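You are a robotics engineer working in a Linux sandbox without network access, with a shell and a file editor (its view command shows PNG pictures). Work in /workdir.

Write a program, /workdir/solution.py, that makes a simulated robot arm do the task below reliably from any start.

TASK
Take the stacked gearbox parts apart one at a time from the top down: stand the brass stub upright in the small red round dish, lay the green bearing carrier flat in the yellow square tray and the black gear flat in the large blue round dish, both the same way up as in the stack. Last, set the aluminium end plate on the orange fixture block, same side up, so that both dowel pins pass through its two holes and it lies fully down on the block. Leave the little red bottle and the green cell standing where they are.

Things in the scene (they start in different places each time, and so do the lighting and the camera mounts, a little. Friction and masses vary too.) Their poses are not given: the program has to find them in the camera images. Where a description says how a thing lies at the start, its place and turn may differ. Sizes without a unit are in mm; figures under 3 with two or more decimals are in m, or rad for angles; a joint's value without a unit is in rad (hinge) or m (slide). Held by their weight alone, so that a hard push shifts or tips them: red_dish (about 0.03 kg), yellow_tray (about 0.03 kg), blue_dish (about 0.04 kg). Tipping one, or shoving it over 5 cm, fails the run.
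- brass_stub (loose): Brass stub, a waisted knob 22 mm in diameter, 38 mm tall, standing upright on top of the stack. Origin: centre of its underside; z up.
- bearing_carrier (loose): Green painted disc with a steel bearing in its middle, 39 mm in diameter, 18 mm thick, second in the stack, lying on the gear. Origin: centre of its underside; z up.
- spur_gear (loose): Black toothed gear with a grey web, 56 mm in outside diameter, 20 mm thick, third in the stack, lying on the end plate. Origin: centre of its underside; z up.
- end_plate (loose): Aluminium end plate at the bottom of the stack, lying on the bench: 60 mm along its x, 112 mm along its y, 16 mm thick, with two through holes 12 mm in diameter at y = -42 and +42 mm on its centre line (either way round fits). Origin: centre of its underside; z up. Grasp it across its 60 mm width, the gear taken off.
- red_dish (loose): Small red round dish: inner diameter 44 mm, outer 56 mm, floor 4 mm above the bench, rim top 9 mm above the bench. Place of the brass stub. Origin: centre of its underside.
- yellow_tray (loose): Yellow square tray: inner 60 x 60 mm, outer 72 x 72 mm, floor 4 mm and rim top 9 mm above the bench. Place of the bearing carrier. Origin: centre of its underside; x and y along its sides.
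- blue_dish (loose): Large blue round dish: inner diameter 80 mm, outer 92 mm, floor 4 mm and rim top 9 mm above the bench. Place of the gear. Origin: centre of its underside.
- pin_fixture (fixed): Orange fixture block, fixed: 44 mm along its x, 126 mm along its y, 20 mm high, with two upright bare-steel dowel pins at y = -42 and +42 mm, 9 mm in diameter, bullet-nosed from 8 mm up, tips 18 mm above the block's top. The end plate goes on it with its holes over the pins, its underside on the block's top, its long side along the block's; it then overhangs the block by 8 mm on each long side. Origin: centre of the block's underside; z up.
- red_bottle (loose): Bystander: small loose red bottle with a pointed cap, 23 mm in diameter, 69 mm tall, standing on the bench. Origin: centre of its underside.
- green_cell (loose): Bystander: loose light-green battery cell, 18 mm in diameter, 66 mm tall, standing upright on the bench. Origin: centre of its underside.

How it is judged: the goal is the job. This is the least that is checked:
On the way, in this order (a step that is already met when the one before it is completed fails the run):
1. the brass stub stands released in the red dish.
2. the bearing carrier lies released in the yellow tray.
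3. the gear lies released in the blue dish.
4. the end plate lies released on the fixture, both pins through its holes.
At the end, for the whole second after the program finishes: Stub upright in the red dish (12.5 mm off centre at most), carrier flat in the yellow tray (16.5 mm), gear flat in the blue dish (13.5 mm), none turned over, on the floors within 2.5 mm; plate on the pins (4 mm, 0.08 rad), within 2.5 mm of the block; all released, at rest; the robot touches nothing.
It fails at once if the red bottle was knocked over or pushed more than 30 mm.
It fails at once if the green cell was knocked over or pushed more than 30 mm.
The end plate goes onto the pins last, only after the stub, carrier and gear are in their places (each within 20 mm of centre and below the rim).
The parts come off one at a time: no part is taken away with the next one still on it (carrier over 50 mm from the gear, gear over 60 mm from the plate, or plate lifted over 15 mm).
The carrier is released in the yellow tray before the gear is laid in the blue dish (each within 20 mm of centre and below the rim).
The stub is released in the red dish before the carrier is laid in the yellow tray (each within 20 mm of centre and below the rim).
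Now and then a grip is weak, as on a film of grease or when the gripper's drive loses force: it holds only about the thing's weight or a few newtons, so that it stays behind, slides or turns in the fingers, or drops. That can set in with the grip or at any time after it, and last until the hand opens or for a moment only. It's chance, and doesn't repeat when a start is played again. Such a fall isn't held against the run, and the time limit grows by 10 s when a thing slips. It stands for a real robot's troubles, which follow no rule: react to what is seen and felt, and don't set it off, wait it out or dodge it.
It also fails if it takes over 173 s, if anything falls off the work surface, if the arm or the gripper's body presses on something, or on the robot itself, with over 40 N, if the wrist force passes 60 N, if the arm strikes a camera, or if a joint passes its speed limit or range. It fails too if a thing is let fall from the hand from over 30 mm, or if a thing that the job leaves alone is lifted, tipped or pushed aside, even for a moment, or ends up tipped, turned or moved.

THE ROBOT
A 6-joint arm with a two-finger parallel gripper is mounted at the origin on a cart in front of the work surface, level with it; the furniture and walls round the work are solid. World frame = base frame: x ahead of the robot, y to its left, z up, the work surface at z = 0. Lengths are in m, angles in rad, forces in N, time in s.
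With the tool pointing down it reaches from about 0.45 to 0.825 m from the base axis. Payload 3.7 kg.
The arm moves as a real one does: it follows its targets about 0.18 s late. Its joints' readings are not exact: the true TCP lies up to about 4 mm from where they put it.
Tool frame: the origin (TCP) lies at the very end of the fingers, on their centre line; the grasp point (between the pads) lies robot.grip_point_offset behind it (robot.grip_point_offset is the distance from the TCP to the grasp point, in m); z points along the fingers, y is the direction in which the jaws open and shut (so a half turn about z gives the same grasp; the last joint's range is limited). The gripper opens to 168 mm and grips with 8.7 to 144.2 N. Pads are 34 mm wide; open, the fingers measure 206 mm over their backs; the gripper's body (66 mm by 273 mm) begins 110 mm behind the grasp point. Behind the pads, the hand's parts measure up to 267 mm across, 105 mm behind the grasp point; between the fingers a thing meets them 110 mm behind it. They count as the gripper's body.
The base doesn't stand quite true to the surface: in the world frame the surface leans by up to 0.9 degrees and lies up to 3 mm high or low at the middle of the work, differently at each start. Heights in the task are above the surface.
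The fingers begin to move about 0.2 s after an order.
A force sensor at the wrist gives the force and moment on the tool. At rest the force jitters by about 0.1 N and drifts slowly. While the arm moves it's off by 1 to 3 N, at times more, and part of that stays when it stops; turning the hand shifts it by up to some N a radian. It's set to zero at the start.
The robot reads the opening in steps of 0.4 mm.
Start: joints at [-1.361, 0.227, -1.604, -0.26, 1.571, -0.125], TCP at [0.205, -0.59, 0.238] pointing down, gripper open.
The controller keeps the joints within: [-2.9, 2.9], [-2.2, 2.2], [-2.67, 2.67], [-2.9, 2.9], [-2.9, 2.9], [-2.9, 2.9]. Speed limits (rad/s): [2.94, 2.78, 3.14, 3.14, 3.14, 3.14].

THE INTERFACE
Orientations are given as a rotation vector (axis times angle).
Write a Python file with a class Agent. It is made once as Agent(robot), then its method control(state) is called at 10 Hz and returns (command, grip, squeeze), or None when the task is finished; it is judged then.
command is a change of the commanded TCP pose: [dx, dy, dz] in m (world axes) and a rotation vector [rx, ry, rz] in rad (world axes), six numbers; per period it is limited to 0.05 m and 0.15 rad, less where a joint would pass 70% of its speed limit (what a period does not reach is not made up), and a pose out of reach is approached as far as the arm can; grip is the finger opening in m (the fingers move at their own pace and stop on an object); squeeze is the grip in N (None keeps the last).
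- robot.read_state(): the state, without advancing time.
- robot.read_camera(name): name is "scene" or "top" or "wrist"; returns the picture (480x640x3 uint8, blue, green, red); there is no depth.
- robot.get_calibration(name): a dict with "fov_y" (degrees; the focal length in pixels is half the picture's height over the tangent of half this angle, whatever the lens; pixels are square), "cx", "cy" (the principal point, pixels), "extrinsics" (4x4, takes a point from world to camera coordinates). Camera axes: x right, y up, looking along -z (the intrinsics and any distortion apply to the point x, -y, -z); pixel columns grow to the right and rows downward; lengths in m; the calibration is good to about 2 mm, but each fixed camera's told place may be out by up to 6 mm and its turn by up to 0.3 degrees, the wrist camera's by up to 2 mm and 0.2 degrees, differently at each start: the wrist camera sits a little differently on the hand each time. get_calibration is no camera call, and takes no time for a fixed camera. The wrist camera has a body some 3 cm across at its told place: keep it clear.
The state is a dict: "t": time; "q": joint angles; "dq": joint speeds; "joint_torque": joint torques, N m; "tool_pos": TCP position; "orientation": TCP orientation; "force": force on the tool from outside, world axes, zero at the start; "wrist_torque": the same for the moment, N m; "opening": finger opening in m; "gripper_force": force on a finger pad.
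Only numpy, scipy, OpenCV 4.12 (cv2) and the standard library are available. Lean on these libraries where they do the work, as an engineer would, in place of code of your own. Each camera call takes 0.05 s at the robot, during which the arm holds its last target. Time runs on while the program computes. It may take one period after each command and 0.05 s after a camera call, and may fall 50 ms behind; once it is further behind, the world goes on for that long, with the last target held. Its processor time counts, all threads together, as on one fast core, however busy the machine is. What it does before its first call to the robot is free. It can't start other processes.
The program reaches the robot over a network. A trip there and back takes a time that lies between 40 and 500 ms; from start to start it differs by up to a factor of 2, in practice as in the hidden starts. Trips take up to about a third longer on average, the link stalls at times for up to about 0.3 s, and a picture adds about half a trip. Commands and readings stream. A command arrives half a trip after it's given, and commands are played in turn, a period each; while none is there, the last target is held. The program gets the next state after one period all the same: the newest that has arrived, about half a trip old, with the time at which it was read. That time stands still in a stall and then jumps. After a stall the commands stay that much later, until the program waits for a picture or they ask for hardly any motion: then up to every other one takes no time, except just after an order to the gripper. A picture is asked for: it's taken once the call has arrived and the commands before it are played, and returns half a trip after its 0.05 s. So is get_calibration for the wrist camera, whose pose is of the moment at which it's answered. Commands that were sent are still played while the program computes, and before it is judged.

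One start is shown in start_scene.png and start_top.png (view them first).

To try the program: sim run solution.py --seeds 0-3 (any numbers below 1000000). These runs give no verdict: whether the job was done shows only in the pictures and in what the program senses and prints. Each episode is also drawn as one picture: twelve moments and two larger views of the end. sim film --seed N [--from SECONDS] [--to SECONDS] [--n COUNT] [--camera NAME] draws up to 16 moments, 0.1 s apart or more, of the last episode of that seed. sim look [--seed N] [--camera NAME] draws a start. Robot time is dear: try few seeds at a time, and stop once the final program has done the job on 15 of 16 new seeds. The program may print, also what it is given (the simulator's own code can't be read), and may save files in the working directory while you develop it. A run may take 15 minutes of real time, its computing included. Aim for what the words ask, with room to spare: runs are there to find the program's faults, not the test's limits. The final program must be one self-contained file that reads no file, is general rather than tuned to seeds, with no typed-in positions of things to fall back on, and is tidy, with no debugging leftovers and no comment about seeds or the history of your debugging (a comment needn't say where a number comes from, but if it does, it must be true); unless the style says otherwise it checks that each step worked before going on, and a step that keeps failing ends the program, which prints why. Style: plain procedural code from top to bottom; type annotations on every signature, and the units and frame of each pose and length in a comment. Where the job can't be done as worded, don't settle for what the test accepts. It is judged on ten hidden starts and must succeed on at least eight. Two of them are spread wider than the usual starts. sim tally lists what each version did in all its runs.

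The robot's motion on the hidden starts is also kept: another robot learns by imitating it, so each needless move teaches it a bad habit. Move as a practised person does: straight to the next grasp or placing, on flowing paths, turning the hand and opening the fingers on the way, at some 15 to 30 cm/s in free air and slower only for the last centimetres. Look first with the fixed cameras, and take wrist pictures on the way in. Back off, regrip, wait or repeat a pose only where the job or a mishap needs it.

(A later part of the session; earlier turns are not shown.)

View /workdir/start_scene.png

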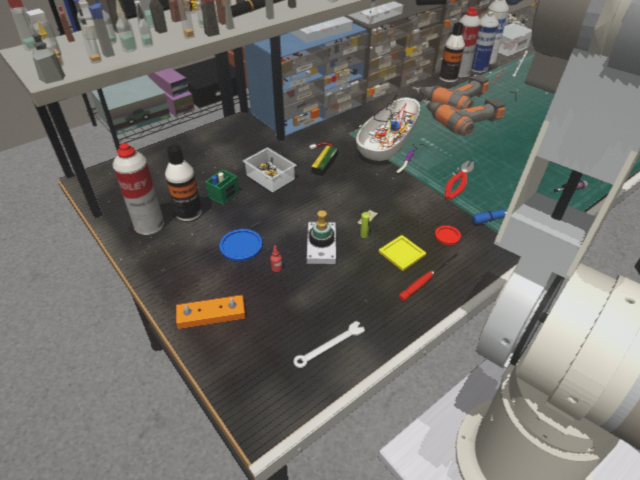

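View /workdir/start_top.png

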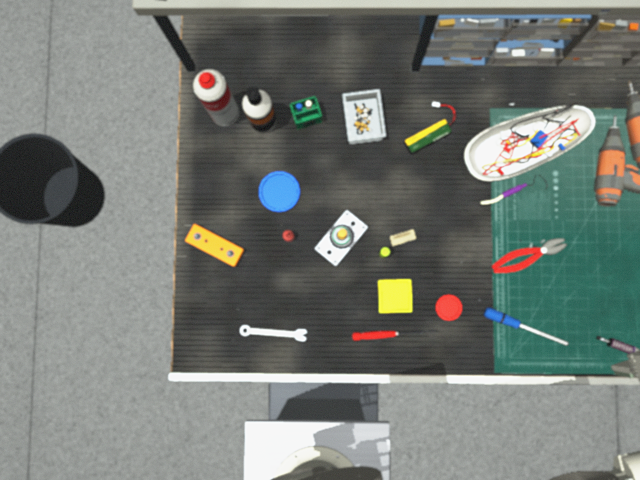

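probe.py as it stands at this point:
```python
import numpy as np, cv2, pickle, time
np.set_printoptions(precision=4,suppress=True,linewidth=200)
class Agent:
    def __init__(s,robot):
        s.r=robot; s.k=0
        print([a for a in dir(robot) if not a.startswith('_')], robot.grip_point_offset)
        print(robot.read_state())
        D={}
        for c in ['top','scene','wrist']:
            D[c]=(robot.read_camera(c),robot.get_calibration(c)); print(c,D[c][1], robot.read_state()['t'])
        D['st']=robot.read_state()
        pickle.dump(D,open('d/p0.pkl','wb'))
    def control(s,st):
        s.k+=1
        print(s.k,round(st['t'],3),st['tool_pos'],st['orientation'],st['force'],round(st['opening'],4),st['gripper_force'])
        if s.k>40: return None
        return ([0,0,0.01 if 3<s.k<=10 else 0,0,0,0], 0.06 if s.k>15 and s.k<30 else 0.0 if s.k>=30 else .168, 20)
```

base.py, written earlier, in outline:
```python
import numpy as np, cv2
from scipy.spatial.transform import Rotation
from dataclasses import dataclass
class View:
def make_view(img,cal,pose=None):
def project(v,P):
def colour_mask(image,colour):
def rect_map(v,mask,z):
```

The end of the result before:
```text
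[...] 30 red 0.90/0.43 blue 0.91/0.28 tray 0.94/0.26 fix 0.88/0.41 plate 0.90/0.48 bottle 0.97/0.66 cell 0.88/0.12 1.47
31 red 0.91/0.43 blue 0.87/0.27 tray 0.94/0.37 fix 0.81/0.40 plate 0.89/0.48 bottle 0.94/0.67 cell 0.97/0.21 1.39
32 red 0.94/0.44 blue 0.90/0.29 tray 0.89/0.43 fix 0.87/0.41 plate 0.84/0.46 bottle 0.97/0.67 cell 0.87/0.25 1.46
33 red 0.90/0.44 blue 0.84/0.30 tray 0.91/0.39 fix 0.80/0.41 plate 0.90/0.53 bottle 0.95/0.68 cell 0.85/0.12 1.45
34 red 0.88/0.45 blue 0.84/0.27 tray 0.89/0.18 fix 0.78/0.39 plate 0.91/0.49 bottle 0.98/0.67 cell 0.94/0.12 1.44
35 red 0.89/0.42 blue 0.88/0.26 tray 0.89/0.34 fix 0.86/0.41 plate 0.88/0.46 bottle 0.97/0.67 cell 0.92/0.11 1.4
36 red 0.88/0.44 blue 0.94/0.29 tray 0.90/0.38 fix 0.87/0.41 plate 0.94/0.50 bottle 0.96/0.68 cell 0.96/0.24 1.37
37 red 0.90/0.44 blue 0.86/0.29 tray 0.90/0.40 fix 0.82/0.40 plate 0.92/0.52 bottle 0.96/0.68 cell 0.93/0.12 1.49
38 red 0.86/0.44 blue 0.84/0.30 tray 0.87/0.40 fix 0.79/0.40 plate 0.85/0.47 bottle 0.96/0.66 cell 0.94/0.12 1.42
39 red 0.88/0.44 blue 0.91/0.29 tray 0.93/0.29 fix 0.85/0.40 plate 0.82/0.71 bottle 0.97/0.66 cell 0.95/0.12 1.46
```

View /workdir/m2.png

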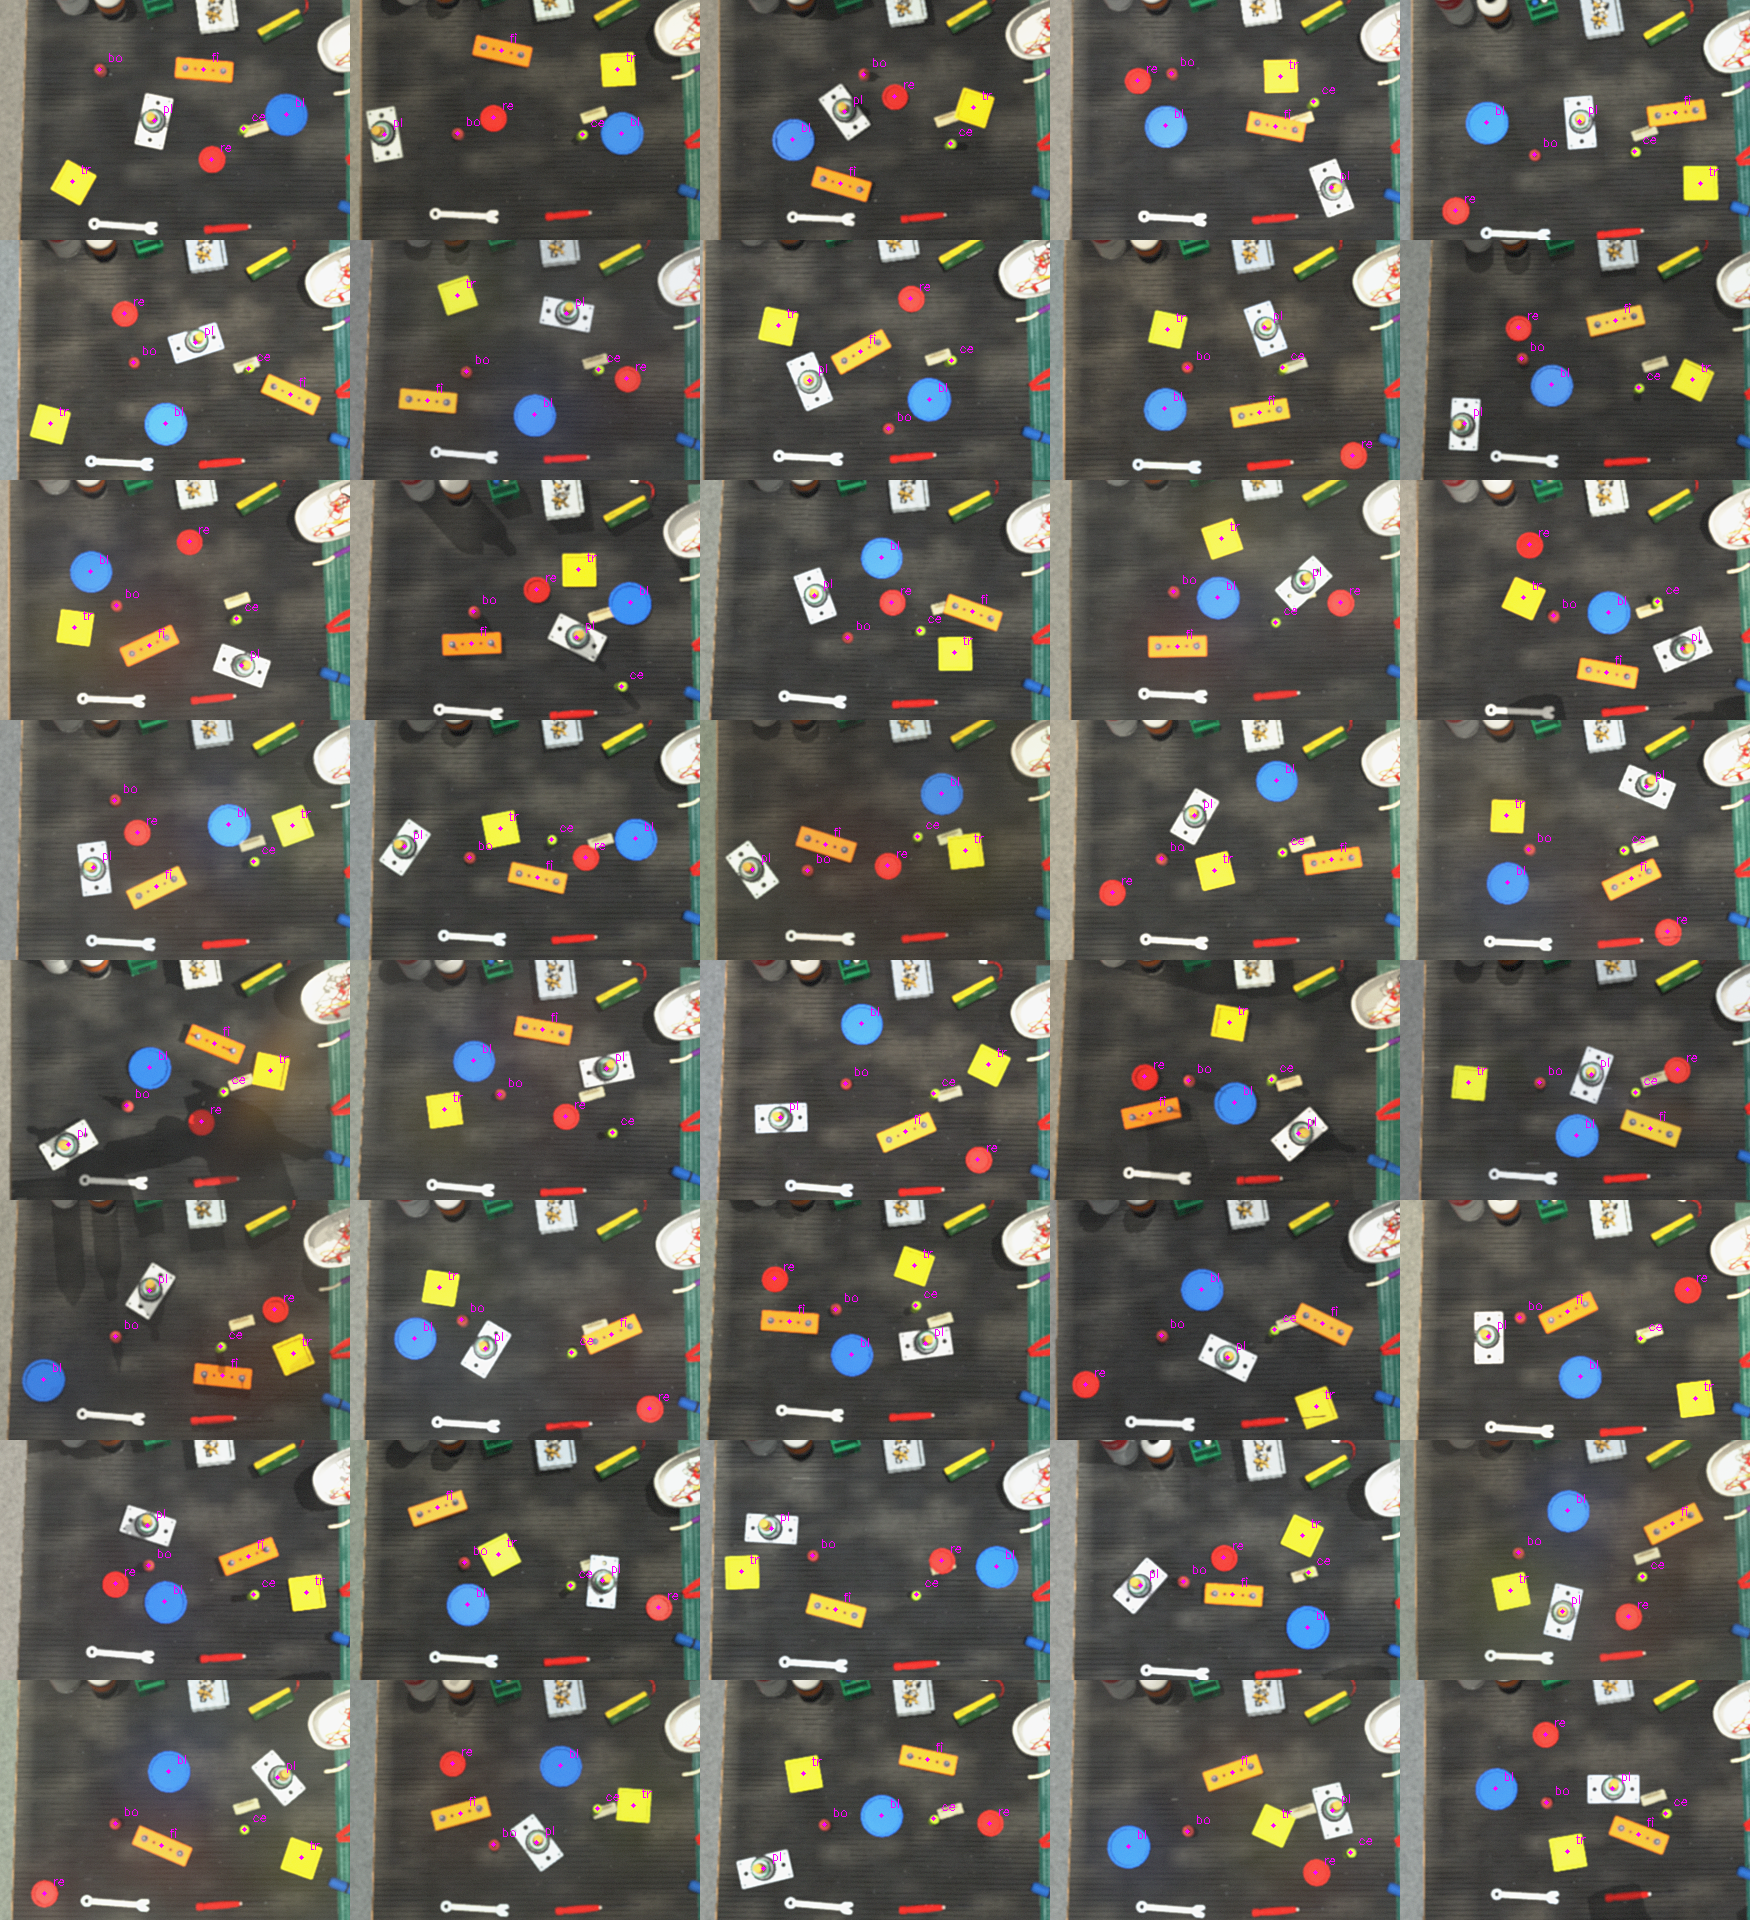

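```bash
cd /workdir; cat base.py > probe.py; cat >> probe.py <<'E'
import pickle,time
def rot(yaw): return Rotation.from_euler('z',yaw)*Rotation.from_euler('x',np.pi)
class Agent:
    def __init__(s,robot):
        s.r=robot; s.g=s.run(); s.log=[]; s.pics=[]; s.grip=.168
    def control(s,st):
        s.st=st
        try: c=next(s.g)
        except StopIteration:
            pickle.dump((s.log,s.pics),open(f'd/probe_{int(time.time())}.pkl','wb')); return None
        s.log.append((st,s.p.copy(),s.grip)); return c,s.grip,20
    def step(s,p):
        d=p-s.p; s.p=p.copy(); return np.r_[d[:3],0,0,d[3]]
    def go(s,p,v=.25):
        p=np.array(p,float);a=s.p.copy()
        n=int(max(np.linalg.norm(p[:3]-a[:3])/v,abs(p[3]-a[3])/1.)*15)+3
        pol=lambda q:np.array([np.hypot(q[0],q[1]),np.arctan2(q[1],q[0]),q[2],q[3]])
        for i in range(1,n+1):
            u=i/n;u=u*u*(3-2*u);q=pol(a)*(1-u)+pol(p)*u
            yield s.step(np.array([q[0]*np.cos(q[1]),q[0]*np.sin(q[1]),q[2],q[3]]))
    def hold(s,n):
        for _ in range(n): yield np.zeros(6)
    def pic(s,tag,cam='wrist'):
        t0=s.r.read_state()['t'];im=s.r.read_camera(cam);st=s.r.read_state();cal=s.r.get_calibration(cam)
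        s.pics.append(dict(tag=tag,cam=cam,im=im,st=st,cal=cal,t0=t0,cmd=s.p.copy()));return make_view(im,cal)
    def run(s):
        M=Rotation.from_rotvec(s.st['orientation']).as_matrix()
        s.p=np.r_[s.st['tool_pos'],np.arctan2(M[1,0],M[0,0])]
        v=s.pic('top','top');s.pic('scene','scene');s.pic('start')
        T={k:find(v,*a)[0] for k,a in SP.items()};print(T)
        s.pics.append(dict(tag='T',T=T))
        def near(a,b): return b+(a-b+np.pi/2)%np.pi-np.pi/2
        p=T['plate'];yaw=near(T['plate'][2]+np.pi/2,np.arctan2(p[1],p[0]))
        s.grip=.06
        yield from s.go([p[0],p[1],.16,yaw]);yield from s.hold(4);s.pic('plate')
        yield from s.go([p[0],p[1],.115,yaw]);yield from s.hold(4);s.pic('plate');s.pic('sc','scene')
        for k in ['red','tray','blue','fix']:
            p=T[k];yaw=near(p[2]+np.pi/2,s.p[3]) if k=='fix' else np.arctan2(p[1],p[0])
            yield from s.go([p[0],p[1],.115,yaw]);yield from s.hold(4);s.pic(k)
        s.grip=0
        yield from s.go([p[0],p[1],.045,yaw]);yield from s.hold(6);s.pic('fix');s.pic('sc','scene')
        yield from s.go([p[0],p[1],.028,yaw]);yield from s.hold(6)
        f0=s.st['force'][2]
        for i in range(60):
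            if s.st['force'][2]-f0>12:break
            yield s.step(s.p+[0,0,-.0003,0])
        yield from s.hold(15);s.pic('fix')
        yield from s.go(s.p+[0,0,.05,0])
E
sim run probe.py --seeds 0; ls d
```

```text
seed 0: stopped at 26.97 s: the force at the wrist passed 60 N (26.97 s, 0.39 s of it while the program computed)
  peaks (forces smoothed over 0.04 s; joint_speed as a share of its limit): {'wrist_N': 60.08, 'joint_speed': 0.34}
  printed:
    {'red': array([ 0.494, -0.094,  0.   ]), 'blue': array([ 0.594, -0.26 ,  0.   ]), 'tray': array([0.444     , 0.212     , 1.04719755]), 'fix': array([ 0.692     , -0.076     ,  3.01069296]), 'plate': array([0.578     , 0.034     , 1.30899694]), 'bottle': array([0.69 , 0.154, 0.   ]), 'cell': array([ 0.556, -0.158,  0.   ])}
seed 0 drawn, picture: /workdir/pics/film_2_0.png
1 run
p0.pkl
```

```bash
cd /workdir; sim film --seed 0 --from 22.5 --to 27 --n 12 --camera wrist
```

View /workdir/pics/film_2_0.png

```text
picture: /workdir/pics/part_0_0.png
```

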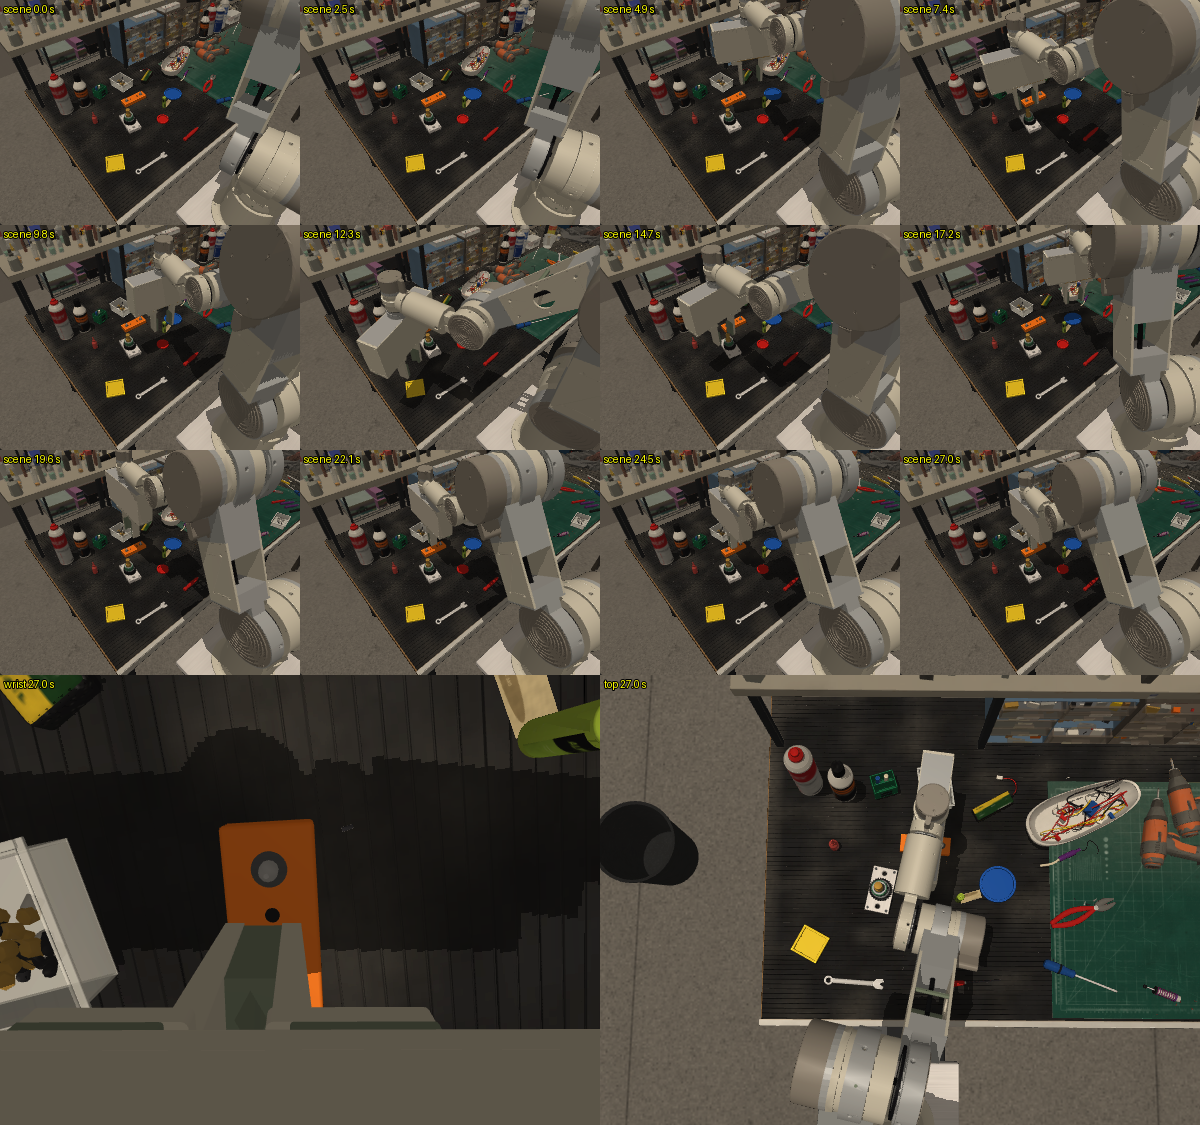

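```bash
cd /workdir; python3 - <<'E'
s=open('probe.py').read()
s=s.replace("        f0=s.st['force'][2]\n","        f0=s.st['force'][2];pickle.dump((s.log,s.pics),open('d/probe_a.pkl','wb'))\n")
s=s.replace("for i in range(60):","for i in range(110):").replace("f0>12:break","f0>2:break\n            print(round(s.st['t'],2),round(s.p[2],5),s.st['tool_pos'][2].round(5),s.st['force'].round(1))").replace("-.0003","-.00012")
s=s.replace("yield from s.hold(15);s.pic('fix')","for _ in range(15):\n            print(round(s.st['t'],2),round(s.p[2],5),s.st['tool_pos'][2].round(5),s.st['force'].round(1));yield np.zeros(6)\n        s.pic('fix')")
open('probe.py','w').write(s)
E
sim run probe.py --seeds 2 | tail -42; ls d
```

```text
    28.36 0.02032 0.02146 [-0.8  0.4  0.2]
    28.48 0.0202 0.02132 [-0.6  0.6  0.3]
    28.6 0.02008 0.02118 [-0.6  0.4  0.2]
    28.69 0.01996 0.02106 [-0.4  0.3  0.2]
    28.8 0.01984 0.02094 [-0.3  0.1  0.3]
    28.91 0.01972 0.0208 [-0.5  0.5  0.4]
    29.02 0.0196 0.02067 [-0.6  0.4  0.2]
    29.1 0.01948 0.02057 [-0.3  0.3  0.3]
    29.2 0.01936 0.02046 [-0.6  0.1  0.5]
    29.32 0.01924 0.02032 [-0.6  0.1  0.1]
    29.41 0.01912 0.02021 [-0.7  0.2  0.2]
    29.5 0.019 0.0201 [-0.6  0.3  0.5]
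    29.61 0.01888 0.01997 [-0.8  0.3  0.3]
    29.71 0.01876 0.01984 [-1.   0.3  0.4]
    29.81 0.01864 0.01972 [-0.9  0.3  0.3]
    29.91 0.01852 0.01961 [-1.   0.3  0.1]
    30.01 0.0184 0.01948 [-1.1  0.3  0.3]
    30.1 0.01828 0.01937 [-0.9  0.2  0.1]
    30.21 0.01816 0.01924 [-1.   0.5  0.1]
    30.31 0.01804 0.01913 [-0.9  0.1  0.2]
    30.41 0.01792 0.01901 [-1.   0.5  0.4]
    30.51 0.0178 0.01889 [-1.1  0.4  0.1]
    30.61 0.01768 0.01876 [-0.9  0.5  0.1]
    30.63 0.01756 0.01873 [-1.3  0.3  0.1]
    30.63 0.01744 0.01873 [-1.3  0.3  0.1]
    30.91 0.01732 0.01851 [-7.6  0.1 10.8]
    30.99 0.01732 0.01848 [-11.   -0.   15.9]
    31.1 0.01732 0.01845 [-14.3   0.2  21.2]
    31.21 0.01732 0.01843 [-19.   -0.1  28.1]
    31.31 0.01732 0.0184 [-23.7  -0.   35.6]
    31.41 0.01732 0.01838 [-27.2  -0.   40.8]
    31.51 0.01732 0.01838 [-27.8   0.   41.6]
    31.61 0.01732 0.01838 [-27.9  -0.1  41.6]
    31.7 0.01732 0.01838 [-28.    0.   41.9]
    31.78 0.01732 0.01838 [-28.1   0.   41.8]
    31.9 0.01732 0.01838 [-27.9  -0.1  41.8]
    32.02 0.01732 0.01838 [-28.1  -0.1  41.9]
    32.1 0.01732 0.01838 [-28.    0.   41.7]
    32.22 0.01732 0.01838 [-27.9   0.   41.8]
    32.32 0.01732 0.01838 [-28.    0.1  41.7]
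seed 2 drawn, picture: /workdir/pics/film_3_2.png
1 run
p0.pkl
probe_1799217105.pkl
probe_a.pkl
```

```bash
cd /workdir; mv d/probe_17*.pkl d/probe_b.pkl; cat > t2.py <<'E'
from base import *
import pickle
np.set_printoptions(precision=4,suppress=True,linewidth=200)
log,pics=pickle.load(open('d/probe_b.pkl','rb'))
W=[p for p in pics if p.get('cam')=='wrist']
for p in W:
    st=p['st'];T=np.eye(4);T[:3,:3]=Rotation.from_rotvec(st['orientation']).as_matrix();T[:3,3]=st['tool_pos']
    X=np.linalg.inv(T)@make_view(p['im'],p['cal']).pose
    print(p['tag'],round(p['t0'],2),round(st['t'],2),X[:3,3],Rotation.from_matrix(X[:3,:3]).as_rotvec(),st['tool_pos']-p['cmd'][:3],st['force'].round(1),st['q'].round(2))
print(pics[3], W[0]['cal'])
I=[p['im'] for p in W]
cv2.imwrite('m.png',np.vstack([np.hstack(I[k:k+3]) for k in (0,3,6)]))
for st,c,g in log[:62:2]: print(round(st['t'],2),c,st['tool_pos'],st['force'].round(1))
E
python3 t2.py
```

View /workdir/m.png

```text
start 0.53 0.8 [ 0.0807  0.0183 -0.2196] [-0.1897 -0.1906  1.5629] [ 0. -0.  0.] [-0.1 -0.   0. ] [-1.36  0.23 -1.6  -0.26  1.57 -0.13]
plate 6.3 6.6 [ 0.0808  0.0181 -0.2196] [-0.1898 -0.1906  1.5626] [ 0.0001 -0.0004  0.0005] [-0.4 -0.  -0.3] [-0.06  0.21 -1.88 -0.52  1.57 -0.58]
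plate 7.67 7.95 [ 0.0807  0.0183 -0.2196] [-0.1897 -0.1906  1.5629] [ 0.0003 -0.0002  0.0011] [-0.5  0.7 -0.2] [-0.06  0.29 -1.94 -0.67  1.57 -0.58]
red 9.99 10.34 [ 0.0807  0.0185 -0.2195] [-0.1898 -0.1909  1.5633] [0.0001 0.0002 0.0006] [-0.   0.4 -0.1] [-0.24  0.37 -1.83 -0.63  1.57 -0.13]
tray 12.2 12.49 [ 0.0807  0.0187 -0.2196] [-0.1897 -0.1908  1.5635] [0.0003 0.0004 0.0006] [ 0.3 -0.  -0.2] [-0.52  0.42 -1.76 -0.61  1.57 -0.12]
blue 15.75 16.04 [ 0.0807  0.018  -0.2197] [-0.1897 -0.1905  1.5625] [ 0.0001 -0.0005  0.0004] [-0.5  0.6  0.3] [ 0.15  0.19 -2.07 -0.7   1.57 -0.14]
fix 18.41 18.74 [ 0.0806  0.0183 -0.2198] [-0.1899 -0.1904  1.563 ] [ 0.     -0.      0.0003] [-0.7  0.9 -0.1] [-0.06 -0.18 -2.45 -0.7   1.57 -1.37]
fix 20.22 20.56 [ 0.0807  0.0182 -0.219 ] [-0.189  -0.1918  1.5627] [ 0.0005 -0.0002  0.0013] [-0.6  0.6 -0.2] [-0.06  0.09 -2.54 -1.06  1.57 -1.37]
fix 32.41 32.75 [ 0.0807  0.0183 -0.2196] [-0.1897 -0.1906  1.5629] [ 0.0002 -0.0002  0.0011] [-27.9  -0.1  41.8] [-0.06  0.22 -2.56 -1.21  1.57 -1.37]
{'tag': 'T', 'T': {'red': array([ 0.616, -0.072,  0.   ]), 'blue': array([0.526, 0.16 , 0.   ]), 'tray': array([ 0.588 , -0.248 ,  1.1781]), 'fix': array([0.424 , 0.054 , 2.8798]), 'plate': array([0.586 , 0.044 , 2.0944]), 'bottle': array([ 0.668, -0.002,  0.   ]), 'cell': array([ 0.502, -0.188,  0.   ])}} {'fov_y': 49.681658835183285, 'cx': 324.96438253468176, 'cy': 241.2572270074316, 'extrinsics': array([[-0.9446, -0.3281, -0.0007, -0.0176],
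       [ 0.3186, -0.9168, -0.2409, -0.5747],
       [ 0.0784, -0.2278,  0.9705, -0.6141],
       [ 0.    ,  0.    ,  0.    ,  1.    ]])}
0.0 [ 0.2064 -0.5897  0.2379 -1.2336] [ 0.2053 -0.5901  0.238 ] [0. 0. 0.]
1.38 [ 0.2142 -0.5865  0.2371 -1.2154] [ 0.2053 -0.5901  0.238 ] [ 0.1 -0.1  0.1]
1.59 [ 0.2291 -0.58    0.2355 -1.1805] [ 0.2063 -0.5898  0.238 ] [-0.5  0.1 -0. ]
1.79 [ 0.2501 -0.5701  0.2333 -1.1305] [ 0.2136 -0.5873  0.2378] [-0.7 -0.5 -0.5]
1.97 [ 0.2762 -0.5565  0.2305 -1.0671] [ 0.2251 -0.5821  0.2365] [-0.3  0.2  0.2]
2.2 [ 0.3061 -0.5388  0.2272 -0.992 ] [ 0.2483 -0.5713  0.2341] [-0.7  0.5 -0.8]
2.38 [ 0.3387 -0.5167  0.2234 -0.9066] [ 0.2703 -0.56    0.2317] [-1.2 -0.2  0. ]
2.59 [ 0.3728 -0.4902  0.2192 -0.8127] [ 0.3018 -0.5417  0.2282] [-0.1  0.1  0.5]
2.77 [ 0.4071 -0.4593  0.2148 -0.7119] [ 0.3312 -0.5223  0.2248] [ 0.   1.2 -1.4]
2.99 [ 0.4405 -0.4241  0.21   -0.6058] [ 0.3678 -0.4946  0.2204] [ 0.7 -1.   0.4]
3.19 [ 0.4719 -0.3853  0.2052 -0.4961] [ 0.3998 -0.4666  0.2163] [-0.7 -0.9 -0. ]
3.38 [ 0.5003 -0.3433  0.2002 -0.3843] [ 0.4314 -0.4345  0.2119] [-0.4 -0.3  0.6]
3.6 [ 0.5252 -0.2992  0.1953 -0.2721] [ 0.466  -0.3934  0.2067] [-0.3 -0.2  0.5]
3.8 [ 0.546  -0.2538  0.1903 -0.1611] [ 0.495  -0.3521  0.2018] [0.4 1.3 1.6]
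3.99 [ 0.5625 -0.2083  0.1856 -0.053 ] [ 0.5196 -0.3102  0.197 ] [ 1.2  1.5 -0.1]
4.17 [ 0.5748 -0.1636  0.181   0.0507] [ 0.5397 -0.2689  0.1925] [-2.6  0.8  0.2]
4.4 [ 0.5831 -0.1211  0.1766  0.1482] [ 0.5596 -0.2176  0.1871] [-1.   0.3 -0.5]
4.6 [ 0.5881 -0.0815  0.1727  0.2381] [ 0.5727 -0.1728  0.1825] [0.6 0.2 0.6]
4.78 [ 0.5902 -0.046   0.1691  0.3185] [ 0.5812 -0.1332  0.1785] [ 0.4  1.  -0.1]
4.98 [ 0.5903 -0.0154  0.166   0.388 ] [ 0.5871 -0.0927  0.1745] [-0.3  0.  -2.5]
5.2 [0.5892 0.0096 0.1635 0.4449] [ 0.5901 -0.0532  0.1708] [ 0.1  0.6 -1.6]
5.38 [0.5877 0.0283 0.1616 0.4875] [ 0.5907 -0.0256  0.1682] [-0.8  1.8 -0.8]
5.58 [0.5865 0.04   0.1604 0.5143] [0.5897 0.0021 0.165 ] [-1.8  2.2  0.4]
5.79 [0.586  0.044  0.16   0.5236] [0.5882 0.0232 0.1626] [-0.1  1.6 -0.5]
5.99 [0.586  0.044  0.16   0.5236] [0.5869 0.0365 0.1613] [-0.5  1.1 -0.3]
6.19 [0.586  0.044  0.16   0.5236] [0.5862 0.0425 0.1607] [-0.5  0.9  0. ]
6.84 [0.586  0.044  0.1442 0.5236] [0.586  0.0437 0.1605] [-0.   0.4 -0.1]
7.07 [0.586  0.044  0.1197 0.5236] [0.5864 0.0438 0.1599] [-0.4  0.4  0.6]
7.27 [0.586  0.044  0.115  0.5236] [0.5868 0.0438 0.1467] [-0.2 -0.2  2.2]
7.45 [0.586  0.044  0.115  0.5236] [0.5853 0.0439 0.1249] [-0.3  0.2 -1.1]
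7.67 [0.5868 0.0418 0.115  0.511 ] [0.5855 0.0438 0.1156] [-0.1  0.7 -0.6]
```

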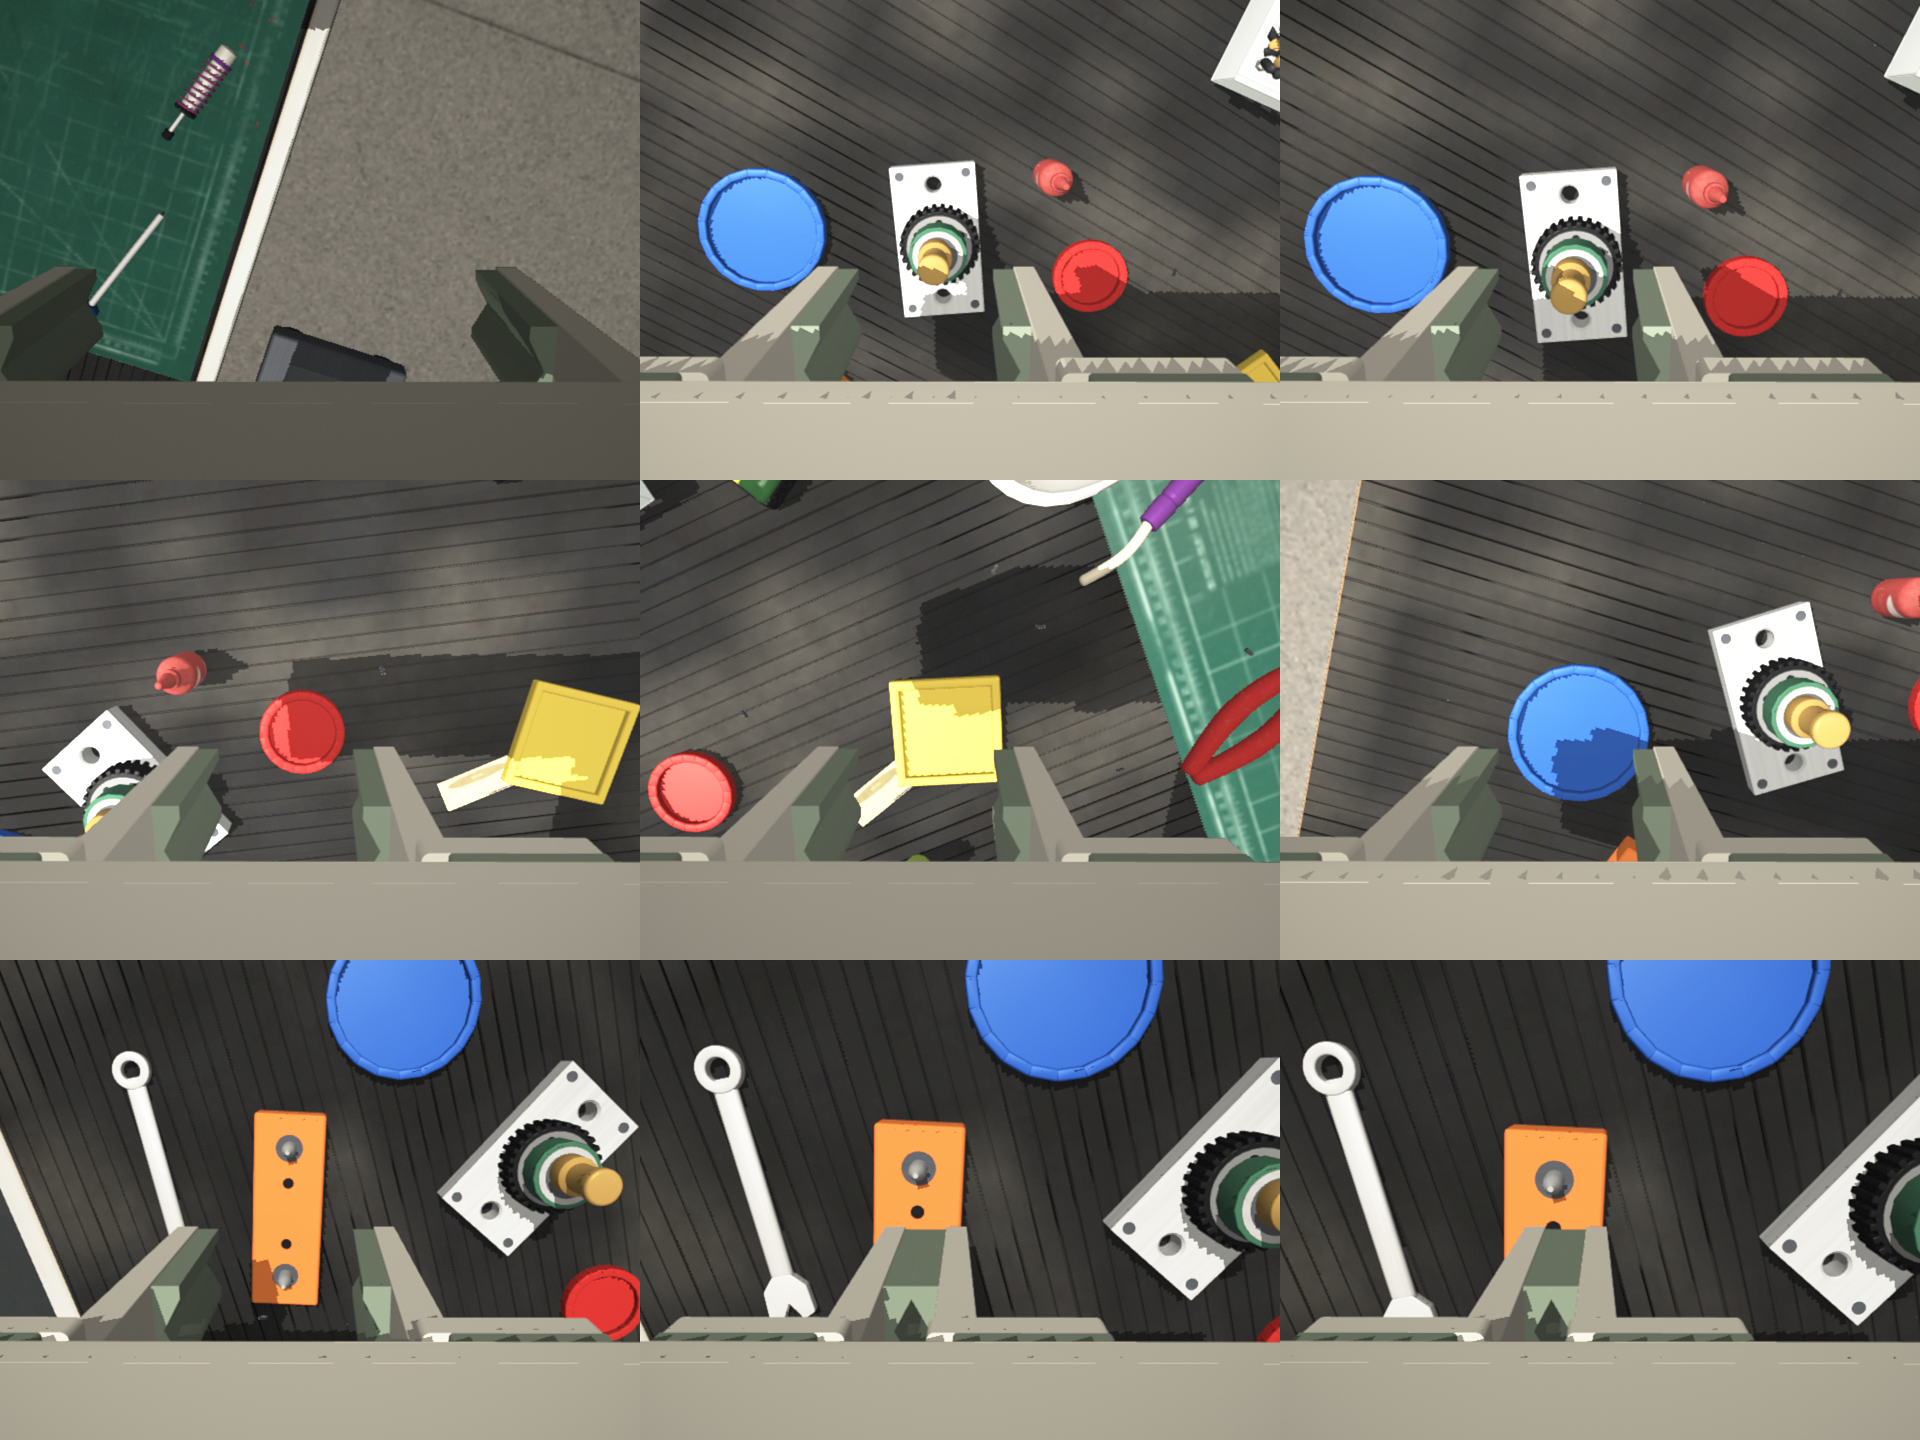

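```bash
cd /workdir; cat > t3.py <<'E'
from base import *
import pickle
log,pics=pickle.load(open('d/probe_b.pkl','rb'))
W=[p['im'] for p in pics if p.get('cam')=='wrist']
z=lambda im,x,y,n=200:cv2.resize(im[y:y+n,x:x+n],(640,640),interpolation=cv2.INTER_CUBIC)
cv2.imwrite('m.png',np.vstack([np.hstack([z(W[2],200,155),z(W[5],400,115),z(W[6],438,95)]),np.hstack([z(W[6],190,148),z(W[7],200,150,160),z(W[4],230,180,140)])]))
E
python3 t3.py; for s in 0 1 2 3 4 5 6 7 8 9 10 11; do p=$(sim look --seed $s --camera wrist | sed 's/picture: //'); mv $p looks/wrist_$s.png; done
python3 -c "
import cv2,numpy as np
I=[cv2.imread(f'looks/wrist_{s}.png') for s in range(12)]
I=[cv2.resize(np.hstack([i[250:310,55:115],i[250:310,465:525]]),None,fx=5,fy=5,interpolation=cv2.INTER_CUBIC) for i in I]
cv2.imwrite('m2.png',np.vstack([np.hstack(I[k:k+3]) for k in (0,3,6,9)]))"
```

View /workdir/m.png

View /workdir/m2.png

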